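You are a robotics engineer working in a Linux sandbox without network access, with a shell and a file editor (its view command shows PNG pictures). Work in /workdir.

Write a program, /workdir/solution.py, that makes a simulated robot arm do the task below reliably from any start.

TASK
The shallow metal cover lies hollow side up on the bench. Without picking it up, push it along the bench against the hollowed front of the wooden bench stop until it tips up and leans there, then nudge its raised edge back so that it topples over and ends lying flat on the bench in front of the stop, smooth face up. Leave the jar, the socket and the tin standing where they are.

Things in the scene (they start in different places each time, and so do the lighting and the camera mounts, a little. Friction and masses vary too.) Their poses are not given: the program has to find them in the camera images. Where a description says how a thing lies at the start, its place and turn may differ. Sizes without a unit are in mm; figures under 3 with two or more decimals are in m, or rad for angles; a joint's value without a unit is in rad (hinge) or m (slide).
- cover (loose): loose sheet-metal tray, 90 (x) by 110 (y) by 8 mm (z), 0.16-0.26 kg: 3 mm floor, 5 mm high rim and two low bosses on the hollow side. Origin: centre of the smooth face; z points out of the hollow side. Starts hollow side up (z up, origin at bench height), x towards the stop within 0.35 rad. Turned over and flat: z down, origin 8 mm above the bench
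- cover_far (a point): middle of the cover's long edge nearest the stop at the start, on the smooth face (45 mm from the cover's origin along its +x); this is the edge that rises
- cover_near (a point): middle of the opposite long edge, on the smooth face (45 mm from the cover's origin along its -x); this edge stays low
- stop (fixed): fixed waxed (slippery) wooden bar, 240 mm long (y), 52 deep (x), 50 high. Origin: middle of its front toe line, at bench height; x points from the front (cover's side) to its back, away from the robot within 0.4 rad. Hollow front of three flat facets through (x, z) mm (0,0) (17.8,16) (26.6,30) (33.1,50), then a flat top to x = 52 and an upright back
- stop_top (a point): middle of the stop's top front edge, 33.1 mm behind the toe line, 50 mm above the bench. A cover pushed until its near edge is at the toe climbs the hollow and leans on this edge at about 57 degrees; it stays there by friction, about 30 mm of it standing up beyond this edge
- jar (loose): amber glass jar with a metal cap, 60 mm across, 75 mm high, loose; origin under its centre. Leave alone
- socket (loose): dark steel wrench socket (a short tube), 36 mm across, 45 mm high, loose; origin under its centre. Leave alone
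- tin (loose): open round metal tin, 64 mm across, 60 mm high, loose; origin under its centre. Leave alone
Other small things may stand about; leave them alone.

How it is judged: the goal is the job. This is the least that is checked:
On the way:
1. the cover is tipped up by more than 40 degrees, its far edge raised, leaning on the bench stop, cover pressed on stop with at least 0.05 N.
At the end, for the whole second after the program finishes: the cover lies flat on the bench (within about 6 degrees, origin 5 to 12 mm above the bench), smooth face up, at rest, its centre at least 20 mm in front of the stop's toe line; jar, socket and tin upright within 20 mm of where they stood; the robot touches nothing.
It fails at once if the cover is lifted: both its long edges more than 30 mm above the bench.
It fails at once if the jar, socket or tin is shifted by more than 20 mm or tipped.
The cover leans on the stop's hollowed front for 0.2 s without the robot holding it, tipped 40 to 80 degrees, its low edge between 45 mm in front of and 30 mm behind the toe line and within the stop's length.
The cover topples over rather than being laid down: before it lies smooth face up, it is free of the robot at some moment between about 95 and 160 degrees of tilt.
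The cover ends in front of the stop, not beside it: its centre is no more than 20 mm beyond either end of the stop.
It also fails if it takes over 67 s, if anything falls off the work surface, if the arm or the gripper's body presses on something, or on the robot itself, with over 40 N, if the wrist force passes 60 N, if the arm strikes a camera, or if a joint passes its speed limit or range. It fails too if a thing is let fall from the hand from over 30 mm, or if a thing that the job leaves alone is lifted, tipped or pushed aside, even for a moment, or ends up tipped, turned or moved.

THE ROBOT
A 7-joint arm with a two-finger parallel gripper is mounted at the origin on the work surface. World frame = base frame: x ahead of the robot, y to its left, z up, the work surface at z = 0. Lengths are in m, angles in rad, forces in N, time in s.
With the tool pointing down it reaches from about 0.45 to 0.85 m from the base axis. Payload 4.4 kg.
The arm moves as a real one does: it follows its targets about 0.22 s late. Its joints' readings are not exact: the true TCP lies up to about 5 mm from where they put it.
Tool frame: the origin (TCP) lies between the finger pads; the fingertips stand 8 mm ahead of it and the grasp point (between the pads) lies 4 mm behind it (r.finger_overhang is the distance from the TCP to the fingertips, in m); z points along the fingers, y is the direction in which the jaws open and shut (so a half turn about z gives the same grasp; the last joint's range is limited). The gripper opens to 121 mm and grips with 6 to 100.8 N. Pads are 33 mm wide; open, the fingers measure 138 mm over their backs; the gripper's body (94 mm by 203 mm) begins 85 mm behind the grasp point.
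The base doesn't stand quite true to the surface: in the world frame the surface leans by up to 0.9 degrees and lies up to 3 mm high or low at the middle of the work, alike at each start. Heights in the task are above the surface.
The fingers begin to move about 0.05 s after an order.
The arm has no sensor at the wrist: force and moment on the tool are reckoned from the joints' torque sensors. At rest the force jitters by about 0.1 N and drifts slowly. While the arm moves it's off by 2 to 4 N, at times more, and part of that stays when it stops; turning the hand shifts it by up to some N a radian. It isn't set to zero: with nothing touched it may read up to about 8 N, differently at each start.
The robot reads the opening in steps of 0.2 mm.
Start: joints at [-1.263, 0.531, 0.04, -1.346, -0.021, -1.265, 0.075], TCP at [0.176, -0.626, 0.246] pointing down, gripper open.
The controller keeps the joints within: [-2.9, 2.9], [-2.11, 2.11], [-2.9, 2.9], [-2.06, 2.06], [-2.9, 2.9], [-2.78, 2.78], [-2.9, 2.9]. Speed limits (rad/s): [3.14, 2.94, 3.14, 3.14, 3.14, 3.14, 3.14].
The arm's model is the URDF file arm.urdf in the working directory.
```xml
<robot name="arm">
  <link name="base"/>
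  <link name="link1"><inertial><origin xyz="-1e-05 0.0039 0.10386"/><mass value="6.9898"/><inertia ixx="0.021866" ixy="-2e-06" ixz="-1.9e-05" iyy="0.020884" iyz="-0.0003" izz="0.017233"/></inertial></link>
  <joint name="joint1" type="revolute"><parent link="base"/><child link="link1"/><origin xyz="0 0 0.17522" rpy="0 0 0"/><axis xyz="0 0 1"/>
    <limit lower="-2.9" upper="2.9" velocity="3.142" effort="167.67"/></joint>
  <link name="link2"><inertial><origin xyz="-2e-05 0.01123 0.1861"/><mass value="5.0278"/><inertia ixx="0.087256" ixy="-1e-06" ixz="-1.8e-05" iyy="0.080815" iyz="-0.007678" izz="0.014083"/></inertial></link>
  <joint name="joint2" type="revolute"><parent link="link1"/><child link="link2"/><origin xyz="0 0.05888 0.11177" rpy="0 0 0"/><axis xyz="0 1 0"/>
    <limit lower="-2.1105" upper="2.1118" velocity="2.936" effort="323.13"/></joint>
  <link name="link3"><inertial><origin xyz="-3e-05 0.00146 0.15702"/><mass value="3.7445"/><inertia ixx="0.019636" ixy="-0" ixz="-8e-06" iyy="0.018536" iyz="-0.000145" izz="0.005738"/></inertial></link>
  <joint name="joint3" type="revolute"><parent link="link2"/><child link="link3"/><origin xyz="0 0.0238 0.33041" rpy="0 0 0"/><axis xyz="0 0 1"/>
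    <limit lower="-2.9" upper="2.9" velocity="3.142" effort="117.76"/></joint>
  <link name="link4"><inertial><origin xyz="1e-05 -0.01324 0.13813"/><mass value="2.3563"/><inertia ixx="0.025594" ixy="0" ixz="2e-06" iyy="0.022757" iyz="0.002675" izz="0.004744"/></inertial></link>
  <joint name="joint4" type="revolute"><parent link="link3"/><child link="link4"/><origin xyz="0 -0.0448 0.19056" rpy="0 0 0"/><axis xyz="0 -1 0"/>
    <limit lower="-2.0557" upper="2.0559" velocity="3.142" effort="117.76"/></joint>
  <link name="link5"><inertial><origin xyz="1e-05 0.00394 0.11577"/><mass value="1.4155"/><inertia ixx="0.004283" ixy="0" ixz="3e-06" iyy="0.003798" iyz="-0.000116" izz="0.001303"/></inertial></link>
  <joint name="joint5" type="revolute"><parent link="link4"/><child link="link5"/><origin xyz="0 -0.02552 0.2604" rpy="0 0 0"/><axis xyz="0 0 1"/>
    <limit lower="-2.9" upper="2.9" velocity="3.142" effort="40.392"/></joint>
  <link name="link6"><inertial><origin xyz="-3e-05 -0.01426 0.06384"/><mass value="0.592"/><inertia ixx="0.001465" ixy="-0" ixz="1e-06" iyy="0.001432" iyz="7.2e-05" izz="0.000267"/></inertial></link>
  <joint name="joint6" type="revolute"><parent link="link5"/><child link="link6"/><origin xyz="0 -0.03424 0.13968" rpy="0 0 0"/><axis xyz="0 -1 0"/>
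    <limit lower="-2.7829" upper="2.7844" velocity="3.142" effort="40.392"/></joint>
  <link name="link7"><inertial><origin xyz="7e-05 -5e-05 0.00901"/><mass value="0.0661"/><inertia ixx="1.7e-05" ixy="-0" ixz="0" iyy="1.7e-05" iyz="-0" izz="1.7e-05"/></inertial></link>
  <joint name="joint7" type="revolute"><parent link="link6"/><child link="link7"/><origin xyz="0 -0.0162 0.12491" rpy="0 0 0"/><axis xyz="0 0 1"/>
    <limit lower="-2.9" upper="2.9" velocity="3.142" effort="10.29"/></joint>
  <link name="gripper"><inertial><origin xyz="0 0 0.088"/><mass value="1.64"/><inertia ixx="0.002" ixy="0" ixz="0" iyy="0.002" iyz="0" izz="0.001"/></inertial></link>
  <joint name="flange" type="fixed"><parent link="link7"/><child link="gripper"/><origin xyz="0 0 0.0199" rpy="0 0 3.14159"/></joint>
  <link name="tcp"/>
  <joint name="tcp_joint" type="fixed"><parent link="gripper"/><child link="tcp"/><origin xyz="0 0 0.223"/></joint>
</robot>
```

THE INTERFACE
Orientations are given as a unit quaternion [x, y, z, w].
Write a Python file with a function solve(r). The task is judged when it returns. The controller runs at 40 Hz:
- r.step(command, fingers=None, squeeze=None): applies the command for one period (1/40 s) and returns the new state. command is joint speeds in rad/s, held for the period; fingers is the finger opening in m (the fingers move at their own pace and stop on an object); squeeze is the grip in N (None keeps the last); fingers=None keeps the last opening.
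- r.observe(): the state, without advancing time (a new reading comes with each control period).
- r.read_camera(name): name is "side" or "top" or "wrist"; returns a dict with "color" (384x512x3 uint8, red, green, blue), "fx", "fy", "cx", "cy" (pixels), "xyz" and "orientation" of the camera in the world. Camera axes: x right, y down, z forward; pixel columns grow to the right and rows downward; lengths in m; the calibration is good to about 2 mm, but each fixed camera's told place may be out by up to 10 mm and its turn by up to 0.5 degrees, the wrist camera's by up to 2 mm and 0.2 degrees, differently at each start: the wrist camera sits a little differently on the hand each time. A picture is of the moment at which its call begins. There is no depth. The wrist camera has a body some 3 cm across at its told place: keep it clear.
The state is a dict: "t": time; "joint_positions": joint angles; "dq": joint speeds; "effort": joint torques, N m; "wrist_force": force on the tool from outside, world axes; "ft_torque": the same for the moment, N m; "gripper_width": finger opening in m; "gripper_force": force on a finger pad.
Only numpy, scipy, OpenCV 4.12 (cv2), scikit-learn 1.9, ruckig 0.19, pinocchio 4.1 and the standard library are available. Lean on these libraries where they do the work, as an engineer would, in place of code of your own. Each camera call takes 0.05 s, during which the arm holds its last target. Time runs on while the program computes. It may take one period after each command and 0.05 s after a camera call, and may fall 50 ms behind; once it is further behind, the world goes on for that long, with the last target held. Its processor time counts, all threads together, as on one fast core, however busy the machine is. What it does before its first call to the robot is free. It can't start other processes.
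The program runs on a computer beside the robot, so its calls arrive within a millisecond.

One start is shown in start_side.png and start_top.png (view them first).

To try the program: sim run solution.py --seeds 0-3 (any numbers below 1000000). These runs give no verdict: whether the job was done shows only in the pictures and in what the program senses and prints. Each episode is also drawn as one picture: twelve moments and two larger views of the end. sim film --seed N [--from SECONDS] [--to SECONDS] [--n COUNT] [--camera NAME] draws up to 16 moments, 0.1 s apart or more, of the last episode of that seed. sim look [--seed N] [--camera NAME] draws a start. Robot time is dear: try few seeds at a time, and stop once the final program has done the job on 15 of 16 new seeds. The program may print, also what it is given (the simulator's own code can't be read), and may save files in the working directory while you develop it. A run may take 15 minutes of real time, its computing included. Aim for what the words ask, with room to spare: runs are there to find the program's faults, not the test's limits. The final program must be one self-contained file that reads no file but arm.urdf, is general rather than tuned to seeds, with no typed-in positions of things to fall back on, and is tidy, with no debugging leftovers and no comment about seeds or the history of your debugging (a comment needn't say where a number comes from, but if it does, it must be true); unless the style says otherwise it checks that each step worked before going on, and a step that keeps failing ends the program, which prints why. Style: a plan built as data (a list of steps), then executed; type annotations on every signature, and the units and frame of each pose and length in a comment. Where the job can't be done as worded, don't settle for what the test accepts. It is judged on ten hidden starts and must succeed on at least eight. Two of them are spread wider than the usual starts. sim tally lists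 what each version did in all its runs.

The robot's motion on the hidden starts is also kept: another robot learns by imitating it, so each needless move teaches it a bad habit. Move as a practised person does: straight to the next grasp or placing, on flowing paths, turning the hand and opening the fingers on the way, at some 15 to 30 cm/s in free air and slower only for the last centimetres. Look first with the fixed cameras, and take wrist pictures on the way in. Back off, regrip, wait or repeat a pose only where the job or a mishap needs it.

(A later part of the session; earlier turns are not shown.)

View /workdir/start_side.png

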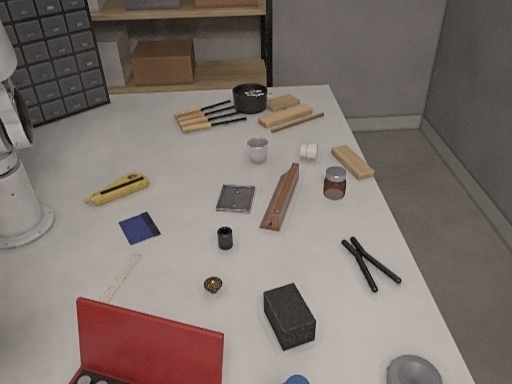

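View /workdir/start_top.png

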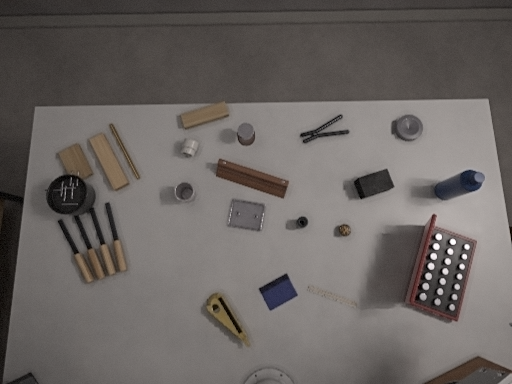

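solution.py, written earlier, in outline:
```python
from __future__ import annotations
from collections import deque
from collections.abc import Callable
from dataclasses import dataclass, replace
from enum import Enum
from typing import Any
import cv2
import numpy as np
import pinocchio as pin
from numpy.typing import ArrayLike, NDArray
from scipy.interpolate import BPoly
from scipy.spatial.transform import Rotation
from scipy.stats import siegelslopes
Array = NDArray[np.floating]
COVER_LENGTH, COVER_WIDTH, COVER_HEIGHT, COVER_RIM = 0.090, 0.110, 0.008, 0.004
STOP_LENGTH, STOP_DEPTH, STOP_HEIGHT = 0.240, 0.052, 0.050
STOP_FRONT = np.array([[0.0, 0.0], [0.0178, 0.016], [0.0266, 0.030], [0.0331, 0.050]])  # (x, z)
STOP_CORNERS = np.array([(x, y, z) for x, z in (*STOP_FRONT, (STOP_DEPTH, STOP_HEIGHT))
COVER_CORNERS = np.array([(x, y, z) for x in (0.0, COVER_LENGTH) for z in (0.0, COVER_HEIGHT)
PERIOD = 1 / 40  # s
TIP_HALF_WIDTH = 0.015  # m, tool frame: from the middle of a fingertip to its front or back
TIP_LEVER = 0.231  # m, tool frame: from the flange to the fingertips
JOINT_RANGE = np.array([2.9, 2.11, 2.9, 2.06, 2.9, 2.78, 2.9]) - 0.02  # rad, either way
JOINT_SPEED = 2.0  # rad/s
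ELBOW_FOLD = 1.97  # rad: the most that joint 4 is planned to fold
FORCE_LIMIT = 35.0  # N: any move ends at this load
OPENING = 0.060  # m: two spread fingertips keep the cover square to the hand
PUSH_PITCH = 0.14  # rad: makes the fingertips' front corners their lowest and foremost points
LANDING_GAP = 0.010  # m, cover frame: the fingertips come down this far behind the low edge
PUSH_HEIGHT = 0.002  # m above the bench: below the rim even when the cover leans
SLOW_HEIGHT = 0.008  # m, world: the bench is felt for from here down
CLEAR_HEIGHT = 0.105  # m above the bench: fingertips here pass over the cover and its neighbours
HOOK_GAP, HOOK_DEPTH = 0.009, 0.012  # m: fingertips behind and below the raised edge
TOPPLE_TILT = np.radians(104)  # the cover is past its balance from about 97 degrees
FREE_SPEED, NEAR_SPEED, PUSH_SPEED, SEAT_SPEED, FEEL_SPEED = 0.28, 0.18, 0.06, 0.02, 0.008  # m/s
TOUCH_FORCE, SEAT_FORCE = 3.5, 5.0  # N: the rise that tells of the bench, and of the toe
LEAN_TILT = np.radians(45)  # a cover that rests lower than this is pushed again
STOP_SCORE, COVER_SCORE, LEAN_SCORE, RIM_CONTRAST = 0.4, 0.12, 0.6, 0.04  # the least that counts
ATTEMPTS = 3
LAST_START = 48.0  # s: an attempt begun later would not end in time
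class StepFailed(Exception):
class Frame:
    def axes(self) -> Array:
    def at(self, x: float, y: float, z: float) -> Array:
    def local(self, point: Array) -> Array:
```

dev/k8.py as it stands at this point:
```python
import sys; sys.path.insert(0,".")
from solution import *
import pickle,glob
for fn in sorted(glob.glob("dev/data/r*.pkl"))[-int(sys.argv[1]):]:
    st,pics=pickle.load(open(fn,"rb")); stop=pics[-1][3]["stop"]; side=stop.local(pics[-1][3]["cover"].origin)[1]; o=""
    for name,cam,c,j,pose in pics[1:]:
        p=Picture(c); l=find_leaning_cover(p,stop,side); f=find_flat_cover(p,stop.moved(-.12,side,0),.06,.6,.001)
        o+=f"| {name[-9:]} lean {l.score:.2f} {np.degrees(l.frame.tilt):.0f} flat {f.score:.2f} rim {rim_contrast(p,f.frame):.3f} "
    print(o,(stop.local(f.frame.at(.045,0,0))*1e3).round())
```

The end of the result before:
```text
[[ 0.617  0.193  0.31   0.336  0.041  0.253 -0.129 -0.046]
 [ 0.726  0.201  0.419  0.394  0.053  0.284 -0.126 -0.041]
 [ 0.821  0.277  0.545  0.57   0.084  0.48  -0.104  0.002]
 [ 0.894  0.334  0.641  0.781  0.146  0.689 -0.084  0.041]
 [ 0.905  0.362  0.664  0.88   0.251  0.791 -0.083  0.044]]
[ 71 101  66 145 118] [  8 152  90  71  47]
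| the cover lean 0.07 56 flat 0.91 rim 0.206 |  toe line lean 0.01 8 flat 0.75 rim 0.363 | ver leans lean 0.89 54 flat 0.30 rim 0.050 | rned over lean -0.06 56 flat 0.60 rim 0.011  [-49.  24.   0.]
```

```bash
cd /workdir; for s in 5 152 71 8; do sim run dev/logged.py --seeds $s; done; python3 dev/show.py 4; python3 dev/k8.py 4
```

View /workdir/dev/v.png

View /workdir/dev/w.png

```text
seed 5: ran (3.63 s)
  peaks (forces smoothed over 0.04 s; joint_speed as a share of its limit): {'wrist_N': 6.29, 'joint_speed': 0.32}
  printed:
     0.05 find the stop and the  stop [555.9 170.1   0. ] -0.2 cover [-164.6   -1.4] -0.3 0 hand [-214.5 -855.2  238.2] 0.642
    The step "go over the cover" failed: the move would leave a joint's range.
    The step "draw clear" failed: the move would leave a joint's range.
    Giving up: as last seen, the cover lies hollow side up.
seed 5 drawn, picture: /workdir/pics/film_9_5.png
1 run
seed 152: ran (15.52 s)
  peaks (forces smoothed over 0.04 s; joint_speed as a share of its limit): {'wrist_N': 8.81, 'joint_speed': 0.36}
  printed:
     0.05 find the stop and the  stop [ 544.  -162.7    0. ] 0.025 cover [-156.1   27.2] -0.07 0 hand [-379.7 -453.4  238.2] 0.505
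     2.02 sight the cover        stop [ 562.4 -172.1    0. ] 0.025 cover [-156.    28.3] -0.1 0 hand [-227.9  -43.6  174.9] 0.82
     4.45 note the bench's heigh stop [ 562.4 -172.1   -0.9] 0.025 cover [-156.    28.3] -0.1 0 hand [-180.5   30.6    2.1]
     6.40 sight the toe line     stop [ 560.7 -172.1   -0.9] 0.021 cover [ 0.  23.9] 0.0 0 hand [-107.9   24.1    4.2]
     8.05 seat the cover at the  stop [ 560.7 -172.1   -0.9] 0.021 cover [ 0.  23.9] 0.0 0 hand [-24.4  24.1   4.1]
     8.70 check that the cover l stop [ 560.7 -172.1   -0.9] 0.021 cover [ 0.  23.9] 0.0 0 hand [-29.8  23.3  19.4] 0.872
    The step "check that the cover leans" failed: it has not stayed up on the stop.
    10.25 find the cover again   stop [ 560.7 -172.1   -0.9] 0.021 cover [ 0.  26.9] 0.0 56 hand [-86.1  23.9 146.4] 0.864
    14.22 check that the cover i stop [ 560.7 -172.1   -0.9] 0.021 cover [-96.   27.9] 0.0 0 hand [-85.9  26.8 144.7] -0.096 0.69 0.012
    Done: as last seen, the cover lies smooth face up in front of the stop.
seed 152 drawn, picture: /workdir/pics/film_10_152.png
1 run
seed 71: ran (14.07 s)
  peaks (forces smoothed over 0.04 s; joint_speed as a share of its limit): {'wrist_N': 12.36, 'joint_speed': 0.31}
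  printed:
     0.05 find the stop and the  stop [588.   -3.8   0. ] 0.125 cover [-162.9  -26. ] -0.27 0 hand [-486.5 -565.4  238.2] 0.431
     2.38 sight the cover        stop [584.5  -8.4   0. ] 0.125 cover [-163.4  -28.2] -0.22 0 hand [-220.9  -95.7  171.2] 0.795
     4.70 note the bench's heigh stop [ 5.845e+02 -8.400e+00 -1.000e-01] 0.125 cover [-163.4  -28.2] -0.22 0 hand [-187.2  -22.8    2.1]
     6.78 sight the toe line     stop [ 5.898e+02 -7.800e+00 -1.000e-01] 0.102 cover [  0.  -40.2] 0.0 0 hand [-113.8  -40.     4.2]
     8.65 seat the cover at the  stop [ 5.898e+02 -7.800e+00 -1.000e-01] 0.102 cover [  0.  -40.2] 0.0 0 hand [-21.9 -40.1   4.2]
     9.32 check that the cover l stop [ 5.898e+02 -7.800e+00 -1.000e-01] 0.102 cover [ -0.  -34.2] 0.0 56 hand [-29.2 -40.7  19.9] 0.888
    12.78 check that the cover i stop [ 5.898e+02 -7.800e+00 -1.000e-01] 0.102 cover [-97.  -34.2] 0.0 0 hand [-85.8 -34.2 144.8] -0.168 0.519 0.012
    Done: as last seen, the cover lies smooth face up in front of the stop.
seed 71 drawn, picture: /workdir/pics/film_11_71.png
1 run
seed 8: ran (13.57 s, 0.05 s of it while the program computed)
  peaks (forces smoothed over 0.04 s; joint_speed as a share of its limit): {'wrist_N': 12.8, 'joint_speed': 0.3}
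  printed:
     0.05 find the stop and the  stop [573.3  86.5   0. ] 0.2 cover [-136.  -10.] 0.0 0 hand [-531.  -618.8  238.2] 0.32
     2.70 sight the cover        stop [571.3  93.3   0. ] 0.2 cover [-135.9   -7.8] -0.05 0 hand [-203.3  -95.3  167.4] 0.643
     4.88 note the bench's heigh stop [571.3  93.3   1.2] 0.2 cover [-135.9   -7.8] -0.05 0 hand [-160.3   -6.6    2.1]
     6.38 sight the toe line     stop [566.8  92.3   1.2] 0.225 cover [-0.  -7.1] 0.0 0 hand [-105.3   -6.4    4.2]
     8.10 seat the cover at the  stop [566.8  92.3   1.2] 0.225 cover [-0.  -7.1] 0.0 0 hand [-22.4  -7.    4.2]
     8.78 check that the cover l stop [566.8  92.3   1.2] 0.225 cover [  0.  -13.1] 0.0 56 hand [-29.3  -7.5  20. ] 0.822
    12.22 check that the cover i stop [566.8  92.3   1.2] 0.225 cover [-97.  -12.1] 0.0 0 hand [-85.8 -13.  144.8] -0.078 0.625 0.03
    Done: as last seen, the cover lies smooth face up in front of the stop.
seed 8 drawn, picture: /workdir/pics/film_12_8.png
1 run
Traceback (most recent call last):
  File "/workdir/dev/show.py", line 14, in <module>
    P=np.array(P); F=np.array([s[1]["wrist_force"] for s in st]); M=np.array([s[1]["ft_torque"] for s in st]); stop=pics[-1][3]["stop"]
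                                                                                                                    ~~~~~~~~~~~^^^^^^^^
KeyError: 'stop'
Traceback (most recent call last):
  File "/workdir/dev/k8.py", line 5, in <module>
    st,pics=pickle.load(open(fn,"rb")); stop=pics[-1][3]["stop"]; side=stop.local(pics[-1][3]["cover"].origin)[1]; o=""
                                             ~~~~~~~~~~~^^^^^^^^
KeyError: 'stop'
```

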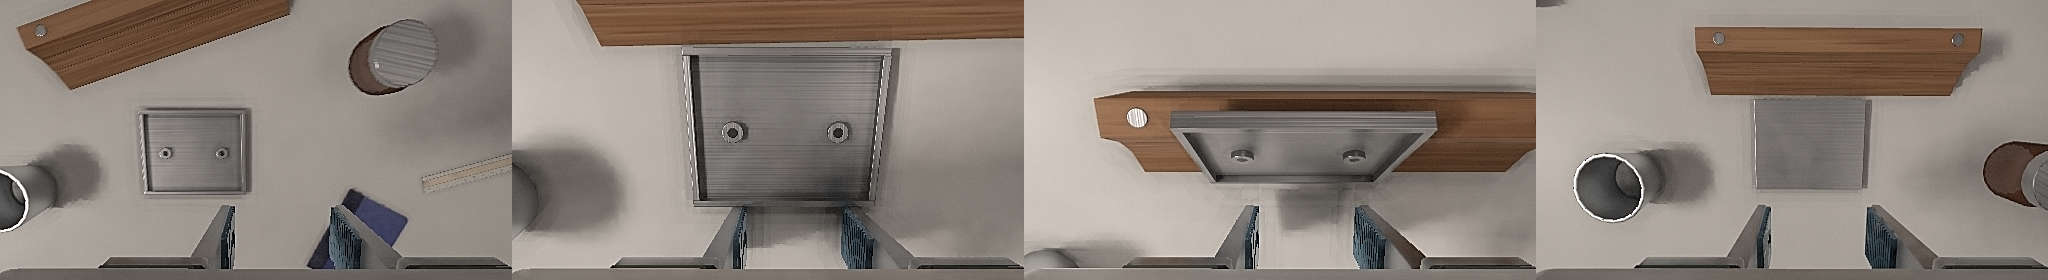

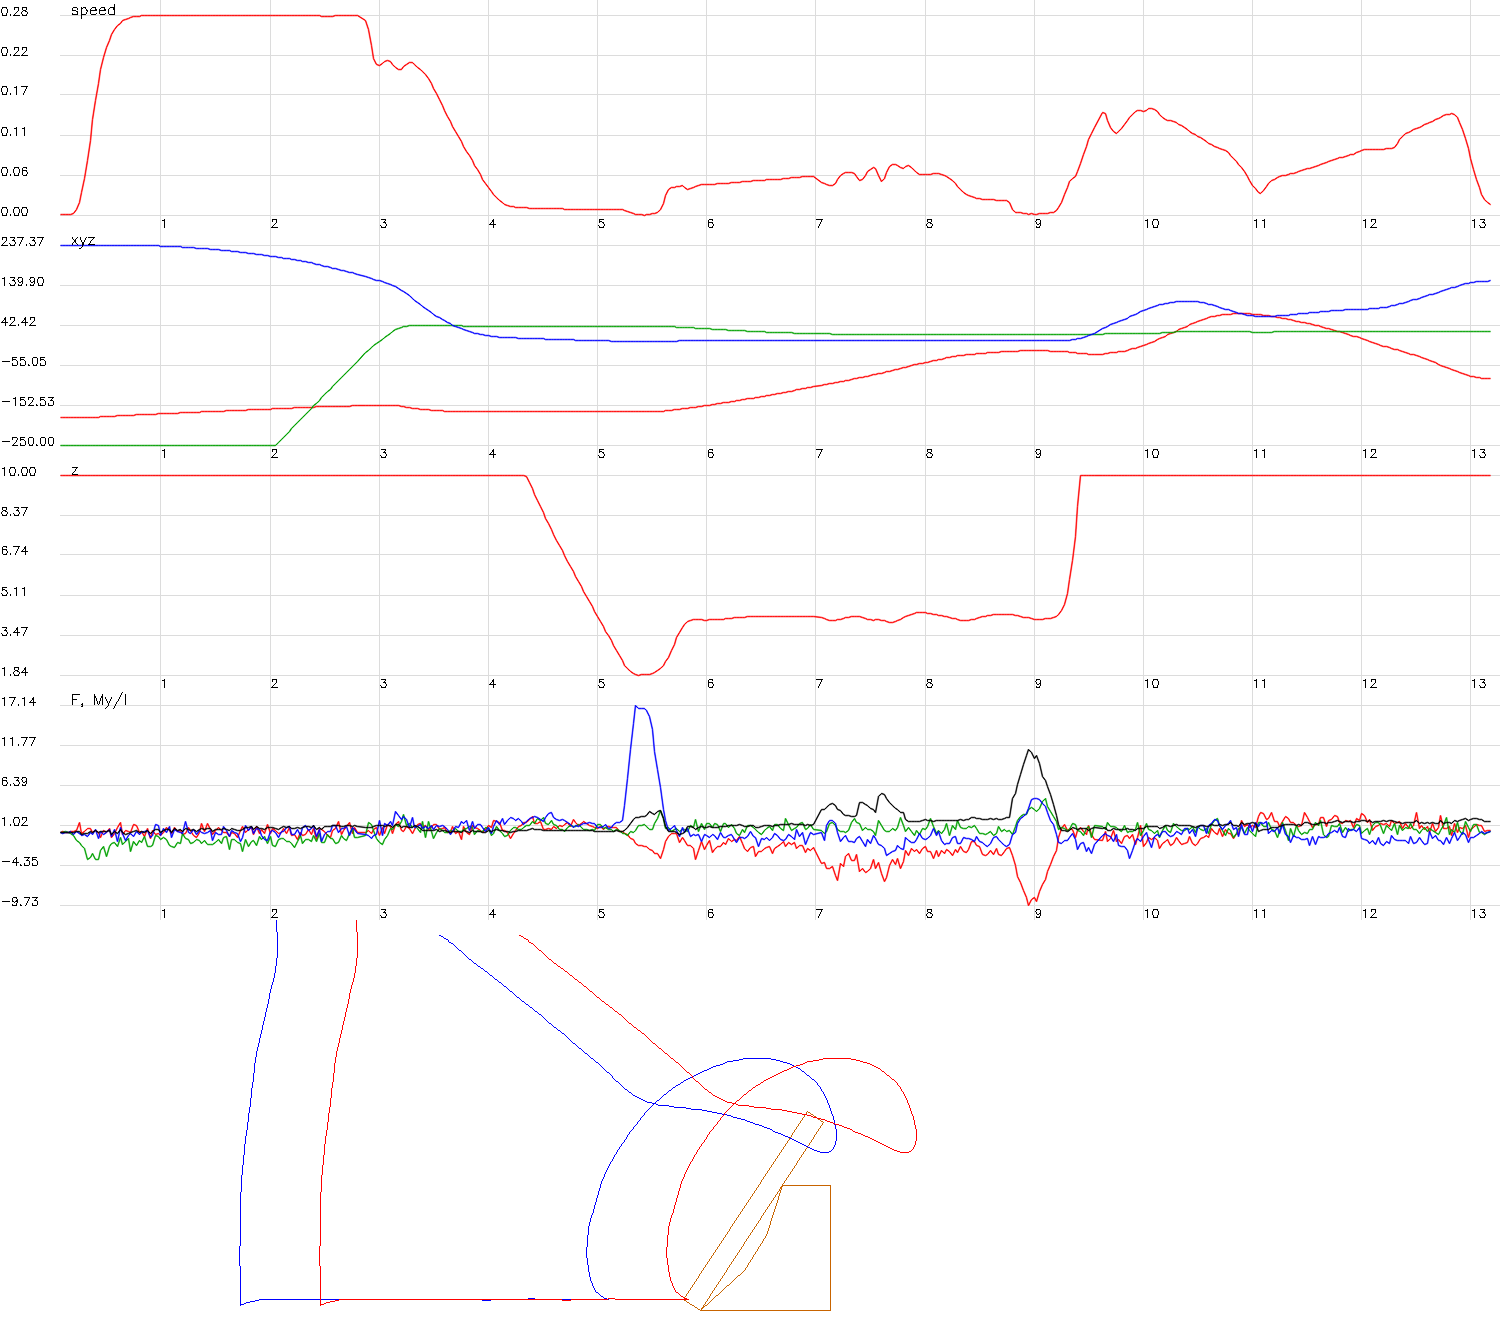

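```bash
cd /workdir; python3 dev/show.py 3; python3 dev/k8.py 3; cat > dev/k9.py <<'E'
import sys; sys.path.insert(0,".")
from solution import *
import pickle,glob
np.set_printoptions(suppress=True,linewidth=220,precision=2)
ims=[]
for fn in sorted(glob.glob("dev/data/r*.pkl"))[-3:]:
    st,pics=pickle.load(open(fn,"rb")); name,cam,c,j,pose=pics[3]; stop=j["stop"]; side=stop.local(j["cover"].origin)[1]
    p=Picture(c); bar=p.silhouette(stop,STOP_CORNERS); g=-p.warmth[bar]
    print(np.array([max(np.corrcoef(g,p.silhouette(replace(stop.moved(x,y,0),tilt=resting_tilt(x)),COVER_CORNERS)[bar])[0,1] for y in side+np.arange(-.018,.019,.003)) for x in np.linspace(-.075,0,26)]))
    im=c["color"][...,::-1].copy(); m=find_leaning_cover(p,stop,side)
    for M,col in ((bar,(0,255,0)),(p.silhouette(m.frame,COVER_CORNERS),(0,0,255)),(p.silhouette(replace(stop.moved(0,stop.local(m.frame.origin)[1],0),tilt=resting_tilt(0)),COVER_CORNERS),(255,0,0))):
        cv2.drawContours(im,cv2.findContours(M.astype(np.uint8),0,1)[0],-1,col)
    ims.append(np.hstack([im,cv2.cvtColor((p.warmth*200+60).clip(0,255).astype(np.uint8),cv2.COLOR_GRAY2BGR)])[50:270])
cv2.imwrite("dev/u.png",cv2.resize(np.vstack(ims),None,fx=1.5,fy=1.5))
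E
python3 dev/k9.py
```

View /workdir/dev/v.png

View /workdir/dev/u.png

View /workdir/dev/w.png

```text
| the cover lean nan 8 flat 0.82 rim 0.279 |  toe line lean 0.08 56 flat 0.73 rim 0.284 | ver leans lean 0.87 44 flat 0.29 rim 0.040 | ver again lean 0.86 56 flat 0.19 rim 0.020 | rned over lean -0.10 56 flat 0.69 rim 0.012  [-51.  28.   0.]
| the cover lean 0.04 8 flat 0.80 rim 0.178 |  toe line lean -0.10 8 flat 0.78 rim 0.342 | ver leans lean 0.89 56 flat 0.30 rim 0.024 | rned over lean -0.17 56 flat 0.52 rim 0.012  [-52. -34.   0.]
| the cover lean nan 8 flat 0.63 rim 0.178 |  toe line lean -0.00 33 flat 0.81 rim 0.383 | ver leans lean 0.82 56 flat 0.29 rim 0.038 | rned over lean -0.08 56 flat 0.63 rim 0.030  [-52. -12.   0.]
[0.34 0.37 0.41 0.43 0.46 0.49 0.51 0.52 0.53 0.54 0.56 0.56 0.6  0.64 0.68 0.72 0.77 0.81 0.84 0.87 0.86 0.84 0.82 0.81 0.81 0.83]
[0.35 0.4  0.43 0.45 0.48 0.52 0.53 0.54 0.56 0.56 0.57 0.58 0.62 0.66 0.7  0.73 0.76 0.79 0.82 0.84 0.86 0.88 0.88 0.88 0.88 0.89]
[0.34 0.38 0.4  0.43 0.46 0.49 0.51 0.52 0.53 0.53 0.54 0.55 0.59 0.62 0.66 0.69 0.72 0.75 0.78 0.8  0.82 0.81 0.81 0.8  0.81 0.82]
/workdir/solution.py:243: RuntimeWarning: Mean of empty slice.
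  grey = (grey - grey.mean()) / (grey.std() + 1e-6)
numpy/_core/_methods.py:144: RuntimeWarning: invalid value encountered in divide
  ret = ret.dtype.type(ret / rcount)
numpy/_core/_methods.py:222: RuntimeWarning: Degrees of freedom <= 0 for slice
  ret = _var(a, axis=axis, dtype=dtype, out=out, ddof=ddof,
numpy/_core/_methods.py:180: RuntimeWarning: invalid value encountered in divide
  arrmean = um.true_divide(arrmean, div, out=arrmean,
numpy/_core/_methods.py:214: RuntimeWarning: invalid value encountered in divide
  ret = ret.dtype.type(ret / rcount)
numpy/_core/_methods.py:214: RuntimeWarning: invalid value encountered in scalar divide
  ret = ret.dtype.type(ret / rcount)
```

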